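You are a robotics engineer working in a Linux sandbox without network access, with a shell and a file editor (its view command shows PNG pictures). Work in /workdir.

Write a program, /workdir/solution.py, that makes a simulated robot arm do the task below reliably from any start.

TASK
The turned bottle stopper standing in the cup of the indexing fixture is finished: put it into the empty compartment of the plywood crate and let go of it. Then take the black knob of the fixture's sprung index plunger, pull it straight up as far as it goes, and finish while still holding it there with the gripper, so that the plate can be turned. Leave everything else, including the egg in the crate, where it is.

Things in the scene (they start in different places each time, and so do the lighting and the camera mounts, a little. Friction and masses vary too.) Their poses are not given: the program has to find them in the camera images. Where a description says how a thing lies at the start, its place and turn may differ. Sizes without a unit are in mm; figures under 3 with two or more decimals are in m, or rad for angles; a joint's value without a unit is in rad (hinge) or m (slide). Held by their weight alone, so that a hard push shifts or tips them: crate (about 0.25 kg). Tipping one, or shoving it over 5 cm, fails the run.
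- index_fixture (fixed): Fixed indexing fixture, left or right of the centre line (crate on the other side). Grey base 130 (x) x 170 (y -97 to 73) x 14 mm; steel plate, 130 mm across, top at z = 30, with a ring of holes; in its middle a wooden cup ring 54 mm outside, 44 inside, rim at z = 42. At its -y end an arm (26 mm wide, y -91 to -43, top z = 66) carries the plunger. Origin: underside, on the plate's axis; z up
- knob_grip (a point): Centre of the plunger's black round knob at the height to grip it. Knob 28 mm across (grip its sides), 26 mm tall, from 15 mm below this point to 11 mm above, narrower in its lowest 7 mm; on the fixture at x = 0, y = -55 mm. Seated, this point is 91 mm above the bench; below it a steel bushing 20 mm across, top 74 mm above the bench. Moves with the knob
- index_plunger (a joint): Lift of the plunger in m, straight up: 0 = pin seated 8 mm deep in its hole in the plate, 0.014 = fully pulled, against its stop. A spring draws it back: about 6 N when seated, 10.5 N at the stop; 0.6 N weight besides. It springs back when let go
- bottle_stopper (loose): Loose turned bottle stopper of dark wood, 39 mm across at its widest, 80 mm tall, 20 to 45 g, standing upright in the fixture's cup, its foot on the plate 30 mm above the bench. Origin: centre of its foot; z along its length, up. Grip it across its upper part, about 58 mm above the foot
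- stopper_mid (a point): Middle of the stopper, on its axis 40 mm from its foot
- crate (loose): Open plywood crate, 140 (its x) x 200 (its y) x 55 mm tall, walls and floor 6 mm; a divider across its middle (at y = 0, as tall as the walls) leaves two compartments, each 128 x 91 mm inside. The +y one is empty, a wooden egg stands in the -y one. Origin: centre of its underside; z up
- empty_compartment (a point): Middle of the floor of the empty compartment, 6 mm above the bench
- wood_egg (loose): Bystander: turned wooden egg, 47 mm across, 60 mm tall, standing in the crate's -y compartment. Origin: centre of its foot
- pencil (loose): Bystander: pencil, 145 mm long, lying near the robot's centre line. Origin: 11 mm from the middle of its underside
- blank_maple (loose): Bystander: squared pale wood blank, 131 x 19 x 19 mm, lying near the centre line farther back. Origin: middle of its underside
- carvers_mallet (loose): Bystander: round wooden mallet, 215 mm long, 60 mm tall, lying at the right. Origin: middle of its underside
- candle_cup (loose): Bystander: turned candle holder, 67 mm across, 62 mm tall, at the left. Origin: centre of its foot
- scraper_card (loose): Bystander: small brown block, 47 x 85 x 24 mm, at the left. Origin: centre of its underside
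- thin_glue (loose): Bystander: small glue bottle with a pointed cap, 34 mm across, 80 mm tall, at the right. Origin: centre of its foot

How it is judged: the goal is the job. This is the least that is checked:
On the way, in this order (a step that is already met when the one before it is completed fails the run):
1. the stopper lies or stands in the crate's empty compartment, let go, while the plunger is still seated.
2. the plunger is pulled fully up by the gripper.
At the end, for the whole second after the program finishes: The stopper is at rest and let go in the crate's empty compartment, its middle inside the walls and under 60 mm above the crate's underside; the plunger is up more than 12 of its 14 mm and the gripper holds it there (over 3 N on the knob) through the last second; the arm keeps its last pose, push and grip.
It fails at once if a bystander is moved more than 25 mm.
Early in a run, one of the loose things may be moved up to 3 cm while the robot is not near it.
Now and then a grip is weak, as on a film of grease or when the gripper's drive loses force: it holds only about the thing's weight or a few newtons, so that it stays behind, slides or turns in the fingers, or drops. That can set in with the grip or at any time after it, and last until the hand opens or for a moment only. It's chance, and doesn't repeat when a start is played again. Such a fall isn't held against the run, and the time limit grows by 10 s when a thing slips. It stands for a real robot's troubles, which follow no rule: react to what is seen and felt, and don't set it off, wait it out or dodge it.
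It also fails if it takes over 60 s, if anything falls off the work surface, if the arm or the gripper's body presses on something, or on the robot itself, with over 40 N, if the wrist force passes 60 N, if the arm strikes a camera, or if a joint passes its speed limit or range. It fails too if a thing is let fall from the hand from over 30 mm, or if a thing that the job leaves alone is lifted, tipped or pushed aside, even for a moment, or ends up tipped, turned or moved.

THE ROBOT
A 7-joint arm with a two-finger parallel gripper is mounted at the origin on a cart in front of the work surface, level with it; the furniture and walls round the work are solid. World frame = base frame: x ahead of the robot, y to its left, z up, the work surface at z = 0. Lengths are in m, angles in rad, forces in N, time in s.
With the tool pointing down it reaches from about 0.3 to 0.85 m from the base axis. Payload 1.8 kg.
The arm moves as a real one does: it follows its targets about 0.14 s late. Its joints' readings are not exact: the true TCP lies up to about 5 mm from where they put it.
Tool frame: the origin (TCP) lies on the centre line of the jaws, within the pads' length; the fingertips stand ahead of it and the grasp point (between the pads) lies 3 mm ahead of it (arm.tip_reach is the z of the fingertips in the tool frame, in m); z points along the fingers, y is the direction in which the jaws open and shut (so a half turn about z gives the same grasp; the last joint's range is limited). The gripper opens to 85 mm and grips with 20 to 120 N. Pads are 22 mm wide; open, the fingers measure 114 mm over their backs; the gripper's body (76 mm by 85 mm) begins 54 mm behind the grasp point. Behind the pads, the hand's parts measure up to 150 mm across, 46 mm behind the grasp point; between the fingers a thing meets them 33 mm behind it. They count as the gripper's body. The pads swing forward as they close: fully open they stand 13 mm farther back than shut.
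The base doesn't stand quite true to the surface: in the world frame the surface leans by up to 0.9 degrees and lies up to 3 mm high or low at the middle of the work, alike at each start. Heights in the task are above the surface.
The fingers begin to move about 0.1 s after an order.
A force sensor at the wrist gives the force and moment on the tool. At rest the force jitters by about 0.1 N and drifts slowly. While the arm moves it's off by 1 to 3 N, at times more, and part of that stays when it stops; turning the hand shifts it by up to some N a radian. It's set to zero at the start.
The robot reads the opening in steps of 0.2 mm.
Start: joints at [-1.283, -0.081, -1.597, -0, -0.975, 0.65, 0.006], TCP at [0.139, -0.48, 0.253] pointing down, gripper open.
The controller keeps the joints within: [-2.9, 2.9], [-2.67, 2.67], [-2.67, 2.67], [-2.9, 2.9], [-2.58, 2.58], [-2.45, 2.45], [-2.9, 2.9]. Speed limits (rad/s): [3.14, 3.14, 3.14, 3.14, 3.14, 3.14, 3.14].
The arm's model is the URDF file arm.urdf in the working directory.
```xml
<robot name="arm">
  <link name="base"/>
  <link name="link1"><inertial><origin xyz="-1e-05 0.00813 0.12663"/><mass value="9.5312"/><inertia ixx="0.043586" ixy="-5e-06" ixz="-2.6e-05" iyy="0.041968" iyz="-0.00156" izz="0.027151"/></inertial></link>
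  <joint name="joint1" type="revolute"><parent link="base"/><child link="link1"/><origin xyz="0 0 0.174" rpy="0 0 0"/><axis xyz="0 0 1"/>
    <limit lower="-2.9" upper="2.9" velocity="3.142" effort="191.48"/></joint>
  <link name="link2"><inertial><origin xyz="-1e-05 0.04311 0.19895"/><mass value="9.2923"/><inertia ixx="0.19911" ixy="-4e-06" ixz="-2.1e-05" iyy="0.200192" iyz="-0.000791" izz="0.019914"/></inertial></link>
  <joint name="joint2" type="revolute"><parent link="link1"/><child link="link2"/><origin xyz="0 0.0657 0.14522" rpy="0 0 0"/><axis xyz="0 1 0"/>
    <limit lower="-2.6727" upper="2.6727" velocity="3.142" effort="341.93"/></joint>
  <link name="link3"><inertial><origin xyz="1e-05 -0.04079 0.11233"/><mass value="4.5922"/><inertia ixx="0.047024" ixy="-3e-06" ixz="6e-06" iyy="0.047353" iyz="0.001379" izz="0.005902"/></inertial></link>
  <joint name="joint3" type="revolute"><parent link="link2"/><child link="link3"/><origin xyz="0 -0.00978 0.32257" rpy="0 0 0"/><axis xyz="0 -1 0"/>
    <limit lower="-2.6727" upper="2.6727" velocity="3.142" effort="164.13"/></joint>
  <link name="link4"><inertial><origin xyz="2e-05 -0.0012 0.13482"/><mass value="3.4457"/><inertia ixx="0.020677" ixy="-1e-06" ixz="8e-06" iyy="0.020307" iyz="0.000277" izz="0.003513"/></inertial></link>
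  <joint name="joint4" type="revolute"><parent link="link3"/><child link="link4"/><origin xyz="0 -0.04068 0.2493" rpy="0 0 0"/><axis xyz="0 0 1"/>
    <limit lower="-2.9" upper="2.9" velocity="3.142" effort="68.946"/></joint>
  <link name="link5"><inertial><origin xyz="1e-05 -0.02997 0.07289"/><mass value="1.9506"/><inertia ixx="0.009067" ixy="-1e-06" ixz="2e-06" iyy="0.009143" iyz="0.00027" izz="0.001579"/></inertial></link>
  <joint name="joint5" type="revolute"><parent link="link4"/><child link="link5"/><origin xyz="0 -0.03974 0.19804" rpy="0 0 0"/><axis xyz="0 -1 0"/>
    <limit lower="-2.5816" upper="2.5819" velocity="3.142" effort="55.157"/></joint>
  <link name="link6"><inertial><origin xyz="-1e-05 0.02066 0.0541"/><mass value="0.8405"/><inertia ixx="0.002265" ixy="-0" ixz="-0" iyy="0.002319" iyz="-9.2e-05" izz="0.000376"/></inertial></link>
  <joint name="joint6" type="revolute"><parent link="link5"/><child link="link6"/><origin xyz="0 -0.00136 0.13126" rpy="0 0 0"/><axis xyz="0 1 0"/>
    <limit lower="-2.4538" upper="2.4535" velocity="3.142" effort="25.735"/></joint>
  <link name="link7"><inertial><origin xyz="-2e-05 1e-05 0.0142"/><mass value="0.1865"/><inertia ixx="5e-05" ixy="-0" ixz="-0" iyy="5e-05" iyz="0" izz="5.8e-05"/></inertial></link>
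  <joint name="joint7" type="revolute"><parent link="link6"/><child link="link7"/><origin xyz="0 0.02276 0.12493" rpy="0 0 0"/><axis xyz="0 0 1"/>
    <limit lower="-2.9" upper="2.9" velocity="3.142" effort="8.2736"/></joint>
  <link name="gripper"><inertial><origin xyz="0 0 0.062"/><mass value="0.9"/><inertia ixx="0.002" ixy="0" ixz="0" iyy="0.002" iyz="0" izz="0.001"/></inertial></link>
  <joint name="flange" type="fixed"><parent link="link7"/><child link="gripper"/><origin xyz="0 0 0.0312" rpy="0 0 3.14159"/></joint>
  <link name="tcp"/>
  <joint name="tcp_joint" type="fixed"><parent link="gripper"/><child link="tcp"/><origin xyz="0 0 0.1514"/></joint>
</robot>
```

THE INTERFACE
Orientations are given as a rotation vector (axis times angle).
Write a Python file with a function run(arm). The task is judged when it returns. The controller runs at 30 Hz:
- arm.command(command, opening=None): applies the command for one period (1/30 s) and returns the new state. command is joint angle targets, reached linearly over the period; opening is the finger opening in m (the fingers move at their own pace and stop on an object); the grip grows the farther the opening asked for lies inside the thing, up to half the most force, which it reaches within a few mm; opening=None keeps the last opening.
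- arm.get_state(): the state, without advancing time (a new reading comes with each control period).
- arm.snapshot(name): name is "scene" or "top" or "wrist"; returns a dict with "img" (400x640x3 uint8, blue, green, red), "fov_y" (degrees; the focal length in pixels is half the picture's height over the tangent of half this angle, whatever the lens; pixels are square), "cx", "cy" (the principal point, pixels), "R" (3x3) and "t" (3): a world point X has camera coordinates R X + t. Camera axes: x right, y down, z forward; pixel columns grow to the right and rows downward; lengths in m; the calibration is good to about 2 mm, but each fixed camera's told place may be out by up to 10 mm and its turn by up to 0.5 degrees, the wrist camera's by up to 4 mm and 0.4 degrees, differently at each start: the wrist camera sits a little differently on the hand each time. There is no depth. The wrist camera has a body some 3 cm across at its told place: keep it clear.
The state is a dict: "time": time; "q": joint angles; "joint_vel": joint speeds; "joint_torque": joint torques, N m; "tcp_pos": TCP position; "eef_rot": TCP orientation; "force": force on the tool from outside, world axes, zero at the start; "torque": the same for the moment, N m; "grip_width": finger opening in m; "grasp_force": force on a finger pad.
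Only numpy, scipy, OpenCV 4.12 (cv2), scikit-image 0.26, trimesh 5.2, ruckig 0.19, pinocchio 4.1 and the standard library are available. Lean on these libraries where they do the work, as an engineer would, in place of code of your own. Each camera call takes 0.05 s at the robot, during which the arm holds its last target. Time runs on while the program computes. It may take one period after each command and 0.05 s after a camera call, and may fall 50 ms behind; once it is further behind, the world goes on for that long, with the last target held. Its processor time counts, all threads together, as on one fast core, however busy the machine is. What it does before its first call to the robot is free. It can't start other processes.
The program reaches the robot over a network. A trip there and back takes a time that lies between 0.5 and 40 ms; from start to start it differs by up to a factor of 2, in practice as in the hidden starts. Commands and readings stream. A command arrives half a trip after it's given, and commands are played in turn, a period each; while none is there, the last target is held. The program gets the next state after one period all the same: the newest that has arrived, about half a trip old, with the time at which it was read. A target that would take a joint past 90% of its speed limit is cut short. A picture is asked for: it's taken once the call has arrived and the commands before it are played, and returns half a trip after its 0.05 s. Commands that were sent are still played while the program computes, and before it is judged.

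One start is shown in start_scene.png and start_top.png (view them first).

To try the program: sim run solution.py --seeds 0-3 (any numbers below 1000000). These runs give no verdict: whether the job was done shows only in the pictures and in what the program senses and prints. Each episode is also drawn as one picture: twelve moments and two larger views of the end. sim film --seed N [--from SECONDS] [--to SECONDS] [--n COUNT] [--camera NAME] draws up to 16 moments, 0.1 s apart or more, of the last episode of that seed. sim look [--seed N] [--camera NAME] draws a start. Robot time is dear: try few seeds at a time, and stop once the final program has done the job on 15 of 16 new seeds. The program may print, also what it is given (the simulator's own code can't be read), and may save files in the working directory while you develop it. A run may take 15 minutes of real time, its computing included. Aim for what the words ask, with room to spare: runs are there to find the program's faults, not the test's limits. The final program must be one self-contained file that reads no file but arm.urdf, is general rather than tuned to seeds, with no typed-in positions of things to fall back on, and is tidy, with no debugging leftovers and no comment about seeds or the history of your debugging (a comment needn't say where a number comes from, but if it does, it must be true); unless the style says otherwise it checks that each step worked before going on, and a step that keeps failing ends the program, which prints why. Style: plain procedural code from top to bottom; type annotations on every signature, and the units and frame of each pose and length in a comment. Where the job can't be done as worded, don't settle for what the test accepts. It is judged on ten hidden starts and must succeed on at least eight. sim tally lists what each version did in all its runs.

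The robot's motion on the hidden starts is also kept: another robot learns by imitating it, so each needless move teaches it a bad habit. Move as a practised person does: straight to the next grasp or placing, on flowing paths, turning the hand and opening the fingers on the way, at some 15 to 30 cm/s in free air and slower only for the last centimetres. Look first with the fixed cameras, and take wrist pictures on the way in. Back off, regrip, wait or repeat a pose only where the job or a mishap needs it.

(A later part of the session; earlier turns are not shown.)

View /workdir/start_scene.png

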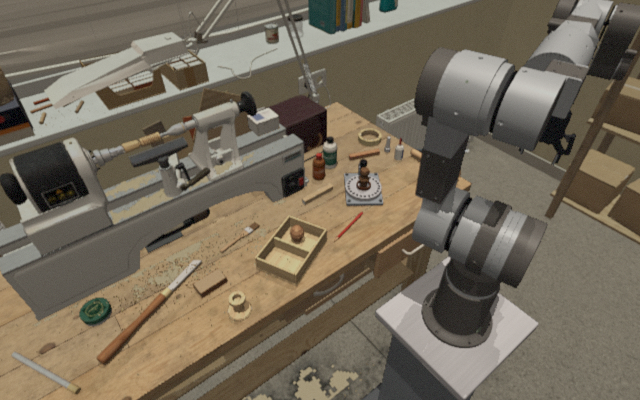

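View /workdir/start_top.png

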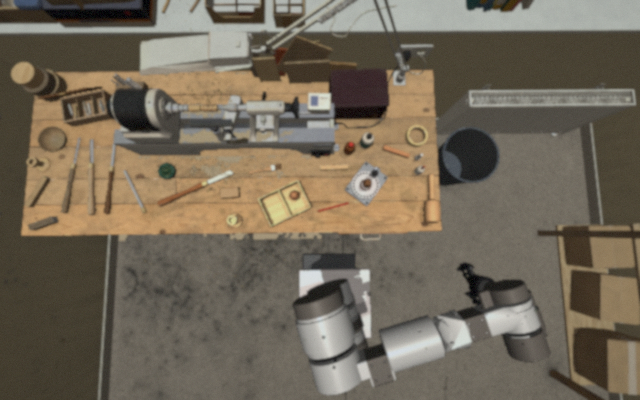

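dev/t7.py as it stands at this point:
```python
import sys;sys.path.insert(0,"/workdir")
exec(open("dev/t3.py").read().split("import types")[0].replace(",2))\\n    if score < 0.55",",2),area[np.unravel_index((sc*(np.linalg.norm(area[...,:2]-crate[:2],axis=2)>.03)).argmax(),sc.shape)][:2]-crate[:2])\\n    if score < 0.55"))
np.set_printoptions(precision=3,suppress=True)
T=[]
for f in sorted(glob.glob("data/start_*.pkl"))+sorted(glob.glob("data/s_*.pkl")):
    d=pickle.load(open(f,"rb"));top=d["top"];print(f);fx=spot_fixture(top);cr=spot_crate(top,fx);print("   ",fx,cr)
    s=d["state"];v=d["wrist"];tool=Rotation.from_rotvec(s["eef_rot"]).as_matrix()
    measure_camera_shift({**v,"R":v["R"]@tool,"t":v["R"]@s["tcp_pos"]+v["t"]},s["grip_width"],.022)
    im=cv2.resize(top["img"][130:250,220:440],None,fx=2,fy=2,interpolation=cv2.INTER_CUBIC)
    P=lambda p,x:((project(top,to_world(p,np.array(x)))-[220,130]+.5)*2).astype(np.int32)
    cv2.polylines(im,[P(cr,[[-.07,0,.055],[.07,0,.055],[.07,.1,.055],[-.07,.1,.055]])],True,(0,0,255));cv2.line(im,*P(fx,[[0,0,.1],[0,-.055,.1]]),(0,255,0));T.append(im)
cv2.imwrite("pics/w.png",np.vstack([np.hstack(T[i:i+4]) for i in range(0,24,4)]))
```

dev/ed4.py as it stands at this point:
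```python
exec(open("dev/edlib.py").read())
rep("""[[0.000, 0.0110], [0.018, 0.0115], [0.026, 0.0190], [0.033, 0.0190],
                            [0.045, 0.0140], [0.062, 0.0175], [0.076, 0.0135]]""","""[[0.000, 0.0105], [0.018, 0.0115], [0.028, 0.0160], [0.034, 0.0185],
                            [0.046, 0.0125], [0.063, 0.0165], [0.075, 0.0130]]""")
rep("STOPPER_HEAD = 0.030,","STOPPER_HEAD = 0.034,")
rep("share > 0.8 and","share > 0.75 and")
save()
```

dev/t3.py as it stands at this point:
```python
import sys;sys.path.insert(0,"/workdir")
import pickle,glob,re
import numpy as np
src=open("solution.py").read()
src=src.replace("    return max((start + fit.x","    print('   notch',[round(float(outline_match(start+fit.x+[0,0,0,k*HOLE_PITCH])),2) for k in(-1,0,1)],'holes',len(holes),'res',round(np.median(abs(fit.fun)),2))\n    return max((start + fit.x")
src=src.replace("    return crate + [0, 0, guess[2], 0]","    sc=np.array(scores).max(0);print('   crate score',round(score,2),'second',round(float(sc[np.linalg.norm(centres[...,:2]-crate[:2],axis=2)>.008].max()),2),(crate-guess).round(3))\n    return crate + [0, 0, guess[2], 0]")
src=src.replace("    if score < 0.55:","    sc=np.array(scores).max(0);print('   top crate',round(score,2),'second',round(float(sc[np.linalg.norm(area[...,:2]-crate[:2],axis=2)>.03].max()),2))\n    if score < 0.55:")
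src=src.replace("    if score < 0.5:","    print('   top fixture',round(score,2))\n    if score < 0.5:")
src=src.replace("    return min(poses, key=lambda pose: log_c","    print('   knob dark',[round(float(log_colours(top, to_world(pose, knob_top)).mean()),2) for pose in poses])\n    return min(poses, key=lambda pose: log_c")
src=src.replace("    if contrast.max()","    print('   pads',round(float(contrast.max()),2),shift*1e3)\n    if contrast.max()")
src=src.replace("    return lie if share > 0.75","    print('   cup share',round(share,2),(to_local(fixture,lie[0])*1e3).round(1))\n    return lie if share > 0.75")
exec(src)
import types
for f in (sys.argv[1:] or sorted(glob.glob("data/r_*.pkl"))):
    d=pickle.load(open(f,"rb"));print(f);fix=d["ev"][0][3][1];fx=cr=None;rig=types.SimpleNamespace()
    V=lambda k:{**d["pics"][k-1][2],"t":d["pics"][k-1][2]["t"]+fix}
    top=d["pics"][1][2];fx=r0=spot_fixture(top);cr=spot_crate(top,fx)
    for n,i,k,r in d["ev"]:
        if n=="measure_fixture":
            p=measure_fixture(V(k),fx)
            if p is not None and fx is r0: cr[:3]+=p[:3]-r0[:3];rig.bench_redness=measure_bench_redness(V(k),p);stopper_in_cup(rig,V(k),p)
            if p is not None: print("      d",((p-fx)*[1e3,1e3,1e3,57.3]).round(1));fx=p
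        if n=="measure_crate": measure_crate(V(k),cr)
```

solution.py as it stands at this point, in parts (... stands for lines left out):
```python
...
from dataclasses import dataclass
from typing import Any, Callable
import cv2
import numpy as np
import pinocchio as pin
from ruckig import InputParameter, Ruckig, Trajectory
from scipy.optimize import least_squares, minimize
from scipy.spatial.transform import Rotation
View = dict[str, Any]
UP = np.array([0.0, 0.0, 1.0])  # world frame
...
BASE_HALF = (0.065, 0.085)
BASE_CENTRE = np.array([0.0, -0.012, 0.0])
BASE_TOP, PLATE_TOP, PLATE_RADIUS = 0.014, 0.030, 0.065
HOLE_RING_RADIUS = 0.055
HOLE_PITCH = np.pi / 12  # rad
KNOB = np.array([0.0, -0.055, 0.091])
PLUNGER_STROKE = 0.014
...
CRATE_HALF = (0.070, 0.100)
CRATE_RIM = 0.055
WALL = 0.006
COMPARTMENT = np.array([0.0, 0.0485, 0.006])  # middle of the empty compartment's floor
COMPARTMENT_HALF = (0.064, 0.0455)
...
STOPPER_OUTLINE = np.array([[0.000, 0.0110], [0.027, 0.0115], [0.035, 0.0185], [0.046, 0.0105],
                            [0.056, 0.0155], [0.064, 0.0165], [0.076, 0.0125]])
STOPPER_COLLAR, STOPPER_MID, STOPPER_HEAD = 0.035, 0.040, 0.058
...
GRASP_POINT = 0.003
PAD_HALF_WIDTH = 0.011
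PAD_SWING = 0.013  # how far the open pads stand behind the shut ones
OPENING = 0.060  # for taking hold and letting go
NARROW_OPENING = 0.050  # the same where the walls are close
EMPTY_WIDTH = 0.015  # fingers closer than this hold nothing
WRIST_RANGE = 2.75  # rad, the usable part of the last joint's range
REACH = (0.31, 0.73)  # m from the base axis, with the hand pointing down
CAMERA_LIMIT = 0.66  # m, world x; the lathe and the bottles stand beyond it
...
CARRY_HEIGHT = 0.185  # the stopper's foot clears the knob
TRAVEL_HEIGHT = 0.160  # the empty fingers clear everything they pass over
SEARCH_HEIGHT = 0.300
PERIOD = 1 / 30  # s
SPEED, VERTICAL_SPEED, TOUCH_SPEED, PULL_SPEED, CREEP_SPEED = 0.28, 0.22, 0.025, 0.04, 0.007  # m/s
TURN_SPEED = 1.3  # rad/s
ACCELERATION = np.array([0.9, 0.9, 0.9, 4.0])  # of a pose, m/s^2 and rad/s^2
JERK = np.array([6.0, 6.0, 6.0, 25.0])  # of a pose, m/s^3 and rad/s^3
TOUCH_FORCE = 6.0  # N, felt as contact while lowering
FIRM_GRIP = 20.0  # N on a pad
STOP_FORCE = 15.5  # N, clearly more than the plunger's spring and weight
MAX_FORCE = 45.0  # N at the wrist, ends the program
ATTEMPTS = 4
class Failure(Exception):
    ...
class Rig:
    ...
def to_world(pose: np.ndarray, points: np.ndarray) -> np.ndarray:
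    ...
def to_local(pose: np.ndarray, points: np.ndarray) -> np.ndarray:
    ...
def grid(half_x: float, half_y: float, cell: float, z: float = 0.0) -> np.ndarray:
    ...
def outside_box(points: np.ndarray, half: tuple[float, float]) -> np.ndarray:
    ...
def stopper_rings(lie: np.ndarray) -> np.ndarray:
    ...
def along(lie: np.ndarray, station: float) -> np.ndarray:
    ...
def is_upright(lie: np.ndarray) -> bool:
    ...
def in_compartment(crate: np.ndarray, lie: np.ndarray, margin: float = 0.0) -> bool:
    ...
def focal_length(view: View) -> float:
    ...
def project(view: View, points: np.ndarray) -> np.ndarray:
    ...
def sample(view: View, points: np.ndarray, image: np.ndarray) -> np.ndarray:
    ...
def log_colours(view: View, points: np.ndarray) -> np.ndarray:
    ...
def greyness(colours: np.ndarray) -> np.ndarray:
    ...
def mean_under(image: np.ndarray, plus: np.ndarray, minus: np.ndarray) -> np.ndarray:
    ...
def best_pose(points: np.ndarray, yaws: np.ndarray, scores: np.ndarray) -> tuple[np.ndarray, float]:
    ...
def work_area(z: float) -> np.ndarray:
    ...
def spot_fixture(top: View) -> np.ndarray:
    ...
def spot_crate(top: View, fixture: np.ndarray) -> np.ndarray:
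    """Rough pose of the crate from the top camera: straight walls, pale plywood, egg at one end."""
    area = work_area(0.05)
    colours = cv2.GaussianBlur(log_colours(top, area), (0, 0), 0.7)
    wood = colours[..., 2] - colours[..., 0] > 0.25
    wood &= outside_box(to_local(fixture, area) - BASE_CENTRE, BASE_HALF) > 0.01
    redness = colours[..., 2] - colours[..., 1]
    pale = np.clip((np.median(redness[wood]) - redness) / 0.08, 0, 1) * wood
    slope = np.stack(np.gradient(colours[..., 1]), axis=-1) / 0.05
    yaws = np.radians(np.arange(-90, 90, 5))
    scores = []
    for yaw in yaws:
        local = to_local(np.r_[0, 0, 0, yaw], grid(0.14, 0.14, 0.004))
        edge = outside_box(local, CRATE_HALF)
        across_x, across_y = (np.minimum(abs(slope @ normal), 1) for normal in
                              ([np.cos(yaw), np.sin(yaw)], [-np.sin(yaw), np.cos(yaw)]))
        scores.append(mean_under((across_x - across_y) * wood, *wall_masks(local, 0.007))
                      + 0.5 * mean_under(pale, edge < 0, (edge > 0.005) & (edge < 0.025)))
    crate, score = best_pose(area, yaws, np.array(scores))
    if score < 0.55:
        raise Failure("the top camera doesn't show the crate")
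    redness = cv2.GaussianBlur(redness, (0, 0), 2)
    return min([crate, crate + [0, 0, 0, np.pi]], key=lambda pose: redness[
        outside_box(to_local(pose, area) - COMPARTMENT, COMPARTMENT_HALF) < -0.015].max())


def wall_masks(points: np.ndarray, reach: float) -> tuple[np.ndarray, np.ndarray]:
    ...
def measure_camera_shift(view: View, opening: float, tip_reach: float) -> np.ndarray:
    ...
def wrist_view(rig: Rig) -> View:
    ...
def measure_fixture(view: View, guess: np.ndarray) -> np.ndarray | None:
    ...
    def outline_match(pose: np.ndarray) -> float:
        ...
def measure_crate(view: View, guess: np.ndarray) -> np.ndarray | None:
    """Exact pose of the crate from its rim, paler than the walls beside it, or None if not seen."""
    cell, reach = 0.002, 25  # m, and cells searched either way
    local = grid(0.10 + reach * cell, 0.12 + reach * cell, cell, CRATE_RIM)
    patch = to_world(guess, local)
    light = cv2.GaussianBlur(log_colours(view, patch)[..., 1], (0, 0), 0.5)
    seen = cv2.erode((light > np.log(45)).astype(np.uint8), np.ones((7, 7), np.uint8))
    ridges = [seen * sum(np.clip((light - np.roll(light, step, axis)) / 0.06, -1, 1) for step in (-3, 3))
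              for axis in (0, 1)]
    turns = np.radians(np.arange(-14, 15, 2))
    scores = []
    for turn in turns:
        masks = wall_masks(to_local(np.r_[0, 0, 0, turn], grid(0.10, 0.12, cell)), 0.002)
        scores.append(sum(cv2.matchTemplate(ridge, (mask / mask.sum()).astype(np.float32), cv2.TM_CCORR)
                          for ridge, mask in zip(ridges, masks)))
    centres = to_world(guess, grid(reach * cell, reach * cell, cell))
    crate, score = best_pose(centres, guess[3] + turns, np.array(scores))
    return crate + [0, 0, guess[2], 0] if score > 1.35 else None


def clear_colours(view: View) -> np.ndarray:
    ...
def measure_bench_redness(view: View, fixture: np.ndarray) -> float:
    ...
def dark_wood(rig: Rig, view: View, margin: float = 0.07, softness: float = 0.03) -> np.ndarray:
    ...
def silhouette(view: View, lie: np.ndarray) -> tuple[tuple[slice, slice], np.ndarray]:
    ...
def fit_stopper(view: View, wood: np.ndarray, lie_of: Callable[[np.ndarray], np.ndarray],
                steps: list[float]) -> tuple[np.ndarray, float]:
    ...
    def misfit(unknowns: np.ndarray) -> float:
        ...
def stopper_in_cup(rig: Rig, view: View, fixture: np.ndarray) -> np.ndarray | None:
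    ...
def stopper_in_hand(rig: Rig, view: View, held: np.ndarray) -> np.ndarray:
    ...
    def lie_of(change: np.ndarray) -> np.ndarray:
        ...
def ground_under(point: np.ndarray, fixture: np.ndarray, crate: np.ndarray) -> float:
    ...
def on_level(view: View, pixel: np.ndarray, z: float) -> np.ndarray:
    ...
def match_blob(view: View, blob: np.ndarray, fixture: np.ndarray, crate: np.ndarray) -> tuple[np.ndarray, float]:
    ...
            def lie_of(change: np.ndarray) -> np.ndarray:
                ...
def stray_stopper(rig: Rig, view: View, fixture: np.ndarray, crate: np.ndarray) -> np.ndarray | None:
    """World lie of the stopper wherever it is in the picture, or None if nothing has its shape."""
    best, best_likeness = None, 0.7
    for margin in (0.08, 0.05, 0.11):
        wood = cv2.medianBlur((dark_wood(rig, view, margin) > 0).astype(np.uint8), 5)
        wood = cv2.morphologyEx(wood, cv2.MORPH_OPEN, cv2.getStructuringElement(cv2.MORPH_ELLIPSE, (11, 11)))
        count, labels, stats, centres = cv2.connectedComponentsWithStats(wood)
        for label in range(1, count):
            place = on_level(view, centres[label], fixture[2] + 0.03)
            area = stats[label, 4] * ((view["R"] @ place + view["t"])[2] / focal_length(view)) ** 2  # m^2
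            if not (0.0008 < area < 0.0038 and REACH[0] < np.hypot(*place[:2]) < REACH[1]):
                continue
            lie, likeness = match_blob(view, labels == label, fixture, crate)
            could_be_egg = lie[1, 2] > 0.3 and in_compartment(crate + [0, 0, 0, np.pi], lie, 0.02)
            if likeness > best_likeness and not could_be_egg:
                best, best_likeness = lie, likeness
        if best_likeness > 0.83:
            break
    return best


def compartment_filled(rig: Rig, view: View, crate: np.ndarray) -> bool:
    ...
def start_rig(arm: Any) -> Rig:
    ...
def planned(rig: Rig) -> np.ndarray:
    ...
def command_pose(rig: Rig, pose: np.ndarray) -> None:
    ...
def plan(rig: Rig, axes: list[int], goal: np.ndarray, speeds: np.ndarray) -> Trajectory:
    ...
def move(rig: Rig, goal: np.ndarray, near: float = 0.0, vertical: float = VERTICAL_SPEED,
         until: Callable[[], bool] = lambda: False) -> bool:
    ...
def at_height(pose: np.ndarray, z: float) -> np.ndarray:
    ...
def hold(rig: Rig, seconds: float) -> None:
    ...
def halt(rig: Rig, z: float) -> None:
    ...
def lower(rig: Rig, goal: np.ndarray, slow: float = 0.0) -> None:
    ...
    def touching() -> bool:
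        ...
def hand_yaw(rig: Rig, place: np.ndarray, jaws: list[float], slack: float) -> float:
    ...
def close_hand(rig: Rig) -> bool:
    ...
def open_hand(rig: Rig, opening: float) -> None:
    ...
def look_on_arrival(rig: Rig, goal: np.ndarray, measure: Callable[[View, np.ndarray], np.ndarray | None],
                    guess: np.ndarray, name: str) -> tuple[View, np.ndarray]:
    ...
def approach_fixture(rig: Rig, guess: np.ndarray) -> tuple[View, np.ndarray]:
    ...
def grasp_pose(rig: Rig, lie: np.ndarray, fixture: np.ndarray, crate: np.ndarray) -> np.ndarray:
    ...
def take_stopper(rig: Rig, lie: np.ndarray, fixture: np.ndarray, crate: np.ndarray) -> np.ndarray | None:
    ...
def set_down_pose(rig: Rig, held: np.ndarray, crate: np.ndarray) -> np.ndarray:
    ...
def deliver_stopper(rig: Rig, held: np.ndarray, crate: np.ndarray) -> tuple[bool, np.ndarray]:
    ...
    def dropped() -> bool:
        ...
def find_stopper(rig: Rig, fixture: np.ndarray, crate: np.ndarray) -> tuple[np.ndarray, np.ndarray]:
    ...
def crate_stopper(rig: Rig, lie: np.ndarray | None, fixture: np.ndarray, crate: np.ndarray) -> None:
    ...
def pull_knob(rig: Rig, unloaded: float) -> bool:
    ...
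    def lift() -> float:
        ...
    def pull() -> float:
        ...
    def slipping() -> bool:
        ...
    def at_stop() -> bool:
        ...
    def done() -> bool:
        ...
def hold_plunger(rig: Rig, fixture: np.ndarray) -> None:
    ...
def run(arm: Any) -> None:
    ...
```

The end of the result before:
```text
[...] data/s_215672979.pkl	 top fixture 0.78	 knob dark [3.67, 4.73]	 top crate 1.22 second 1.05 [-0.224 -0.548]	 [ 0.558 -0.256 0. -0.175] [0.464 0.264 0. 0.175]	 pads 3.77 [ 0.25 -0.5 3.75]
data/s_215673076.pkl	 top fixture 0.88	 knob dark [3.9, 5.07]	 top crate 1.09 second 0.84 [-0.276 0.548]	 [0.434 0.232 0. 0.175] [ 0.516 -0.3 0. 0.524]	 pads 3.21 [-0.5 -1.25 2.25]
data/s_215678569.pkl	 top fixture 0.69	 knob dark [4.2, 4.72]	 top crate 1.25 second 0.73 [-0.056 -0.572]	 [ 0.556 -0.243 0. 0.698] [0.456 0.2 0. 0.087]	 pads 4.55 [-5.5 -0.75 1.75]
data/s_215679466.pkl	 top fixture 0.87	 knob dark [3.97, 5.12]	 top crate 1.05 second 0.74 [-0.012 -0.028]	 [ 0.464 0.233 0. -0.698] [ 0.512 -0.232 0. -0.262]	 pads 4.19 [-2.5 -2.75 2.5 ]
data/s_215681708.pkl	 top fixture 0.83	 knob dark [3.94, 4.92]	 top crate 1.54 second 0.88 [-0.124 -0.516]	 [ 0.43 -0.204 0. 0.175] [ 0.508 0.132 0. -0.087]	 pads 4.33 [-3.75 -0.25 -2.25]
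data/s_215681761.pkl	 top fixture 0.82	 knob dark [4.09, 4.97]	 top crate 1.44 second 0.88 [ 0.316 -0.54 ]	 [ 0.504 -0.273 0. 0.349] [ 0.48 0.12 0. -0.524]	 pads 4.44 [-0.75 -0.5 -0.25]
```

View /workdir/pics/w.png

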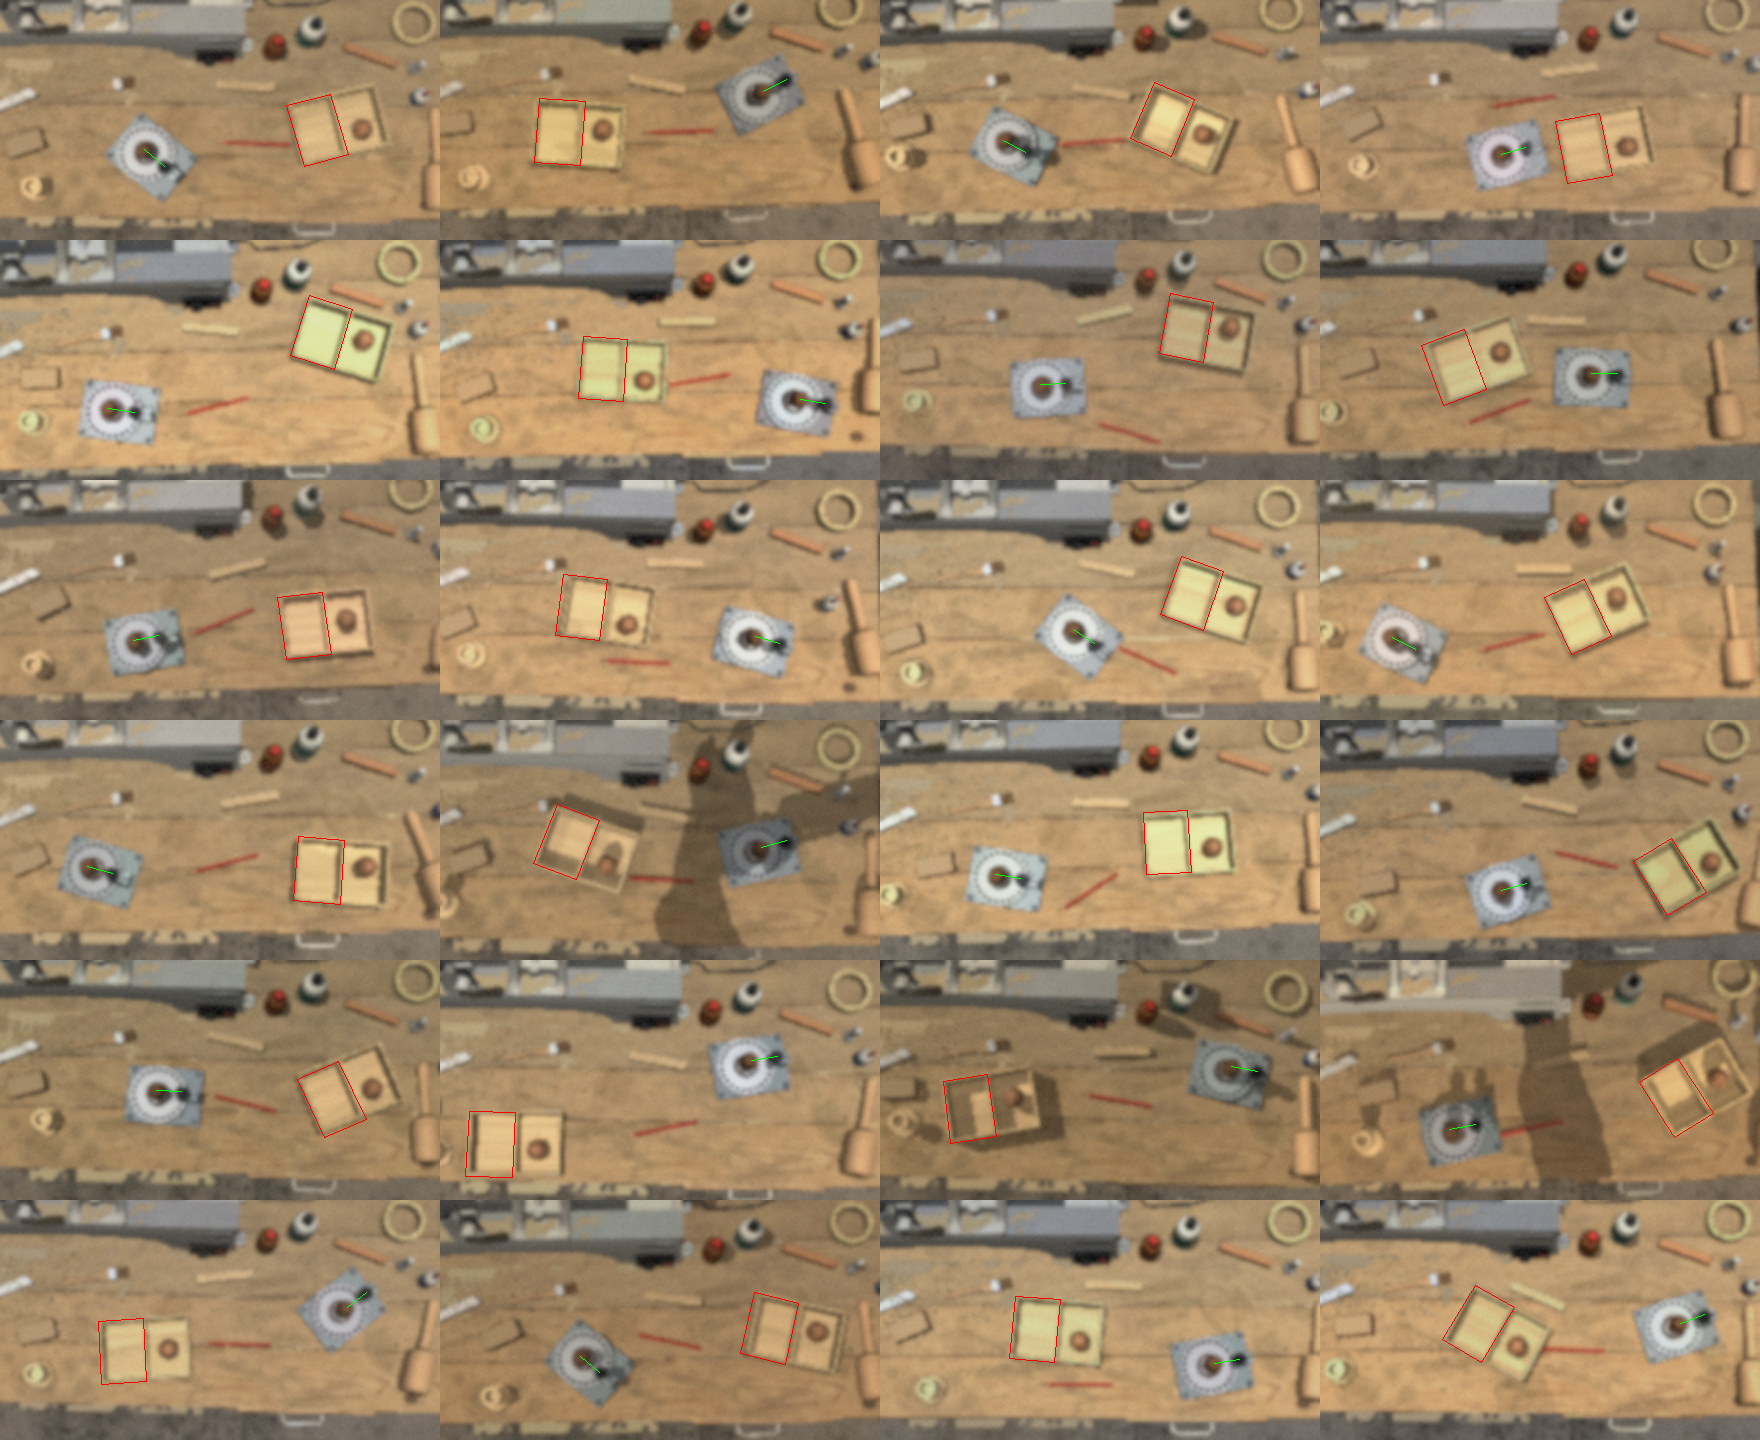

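```bash
cd /workdir; cat > dev/ed6.py <<'E'
exec(open("dev/edlib.py").read())
rep('''    crate, score = best_pose(area, yaws, np.array(scores))
    if score < 0.55:''','''    on_bench = cv2.blur(wood.astype(np.float32), (31, 31), borderType=cv2.BORDER_CONSTANT)
    crate, score = best_pose(area, yaws, np.array(scores) * on_bench)
    if score < 0.55:''')
rep("best, best_likeness = None, 0.7\n","best, best_likeness = None, 0.77\n")
rep("if best_likeness > 0.83:","if best_likeness > 0.87:")
rep("light > np.log(45)","light > np.log(38)")
save()
E
python3 dev/ed6.py; sed -i "s/sc=np.array(scores).max(0);print('   top crate'/sc=np.array(scores).max(0)*on_bench;print('   top crate'/" dev/t3.py;  python3 dev/t7.py | grep "top crate"; for s in 104 105 106 107 108 109 110 111; do sim look --seed $s --camera top; done | awk '{print $2}' | xargs python3 -c "
import cv2,sys
for i,f in enumerate(sys.argv[1:]): print(104+i,cv2.imread(f)[150:230,220:440].mean())"
```

```text
   top crate 1.22 second 0.76 [ 0.02  -0.088]
   top crate 1.21 second 0.8 [-0.02   0.024]
   top crate 1.35 second 0.85 [-0.028 -0.012]
   top crate 1.06 second 0.74 [-0.076 -0.276]
   top crate 1.63 second 0.94 [0.032 0.088]
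   top crate 1.25 second 0.82 [0.008 0.092]
   top crate 1.48 second 0.86 [-0.016 -0.096]
   top crate 1.2 second 0.77 [-0.012 -0.028]
   top crate 1.23 second 0.74 [ 0.008 -0.084]
   top crate 1.05 second 0.75 [-0.02  -0.024]
   top crate 1.63 second 0.98 [-0.04  -0.084]
   top crate 1.58 second 0.84 [-0.028 -0.012]
   top crate 1.37 second 0.78 [-0.004 -0.096]
   top crate 1.33 second 0.95 [ 0.036 -0.012]
   top crate 1.6 second 0.85 [-0.028  0.012]
   top crate 1.6 second 0.85 [-0.028  0.012]
   top crate 1.04 second 0.73 [-0.12 -0.14]
   top crate 1.15 second 0.82 [-0.008  0.092]
   top crate 1.22 second 0.8 [-0.016 -0.056]
   top crate 1.09 second 0.77 [0.056 0.008]
   top crate 1.25 second 0.73 [-0.056 -0.572]
   top crate 1.05 second 0.74 [-0.012 -0.028]
   top crate 1.54 second 0.88 [-0.124 -0.516]
   top crate 1.44 second 0.87 [0.044 0.088]
104 139.14458333333334
105 153.54123106060607
106 115.93801136363636
107 130.38342803030304
108 126.93916666666667
109 136.4504924242424
110 109.53251893939394
111 115.46791666666667
```

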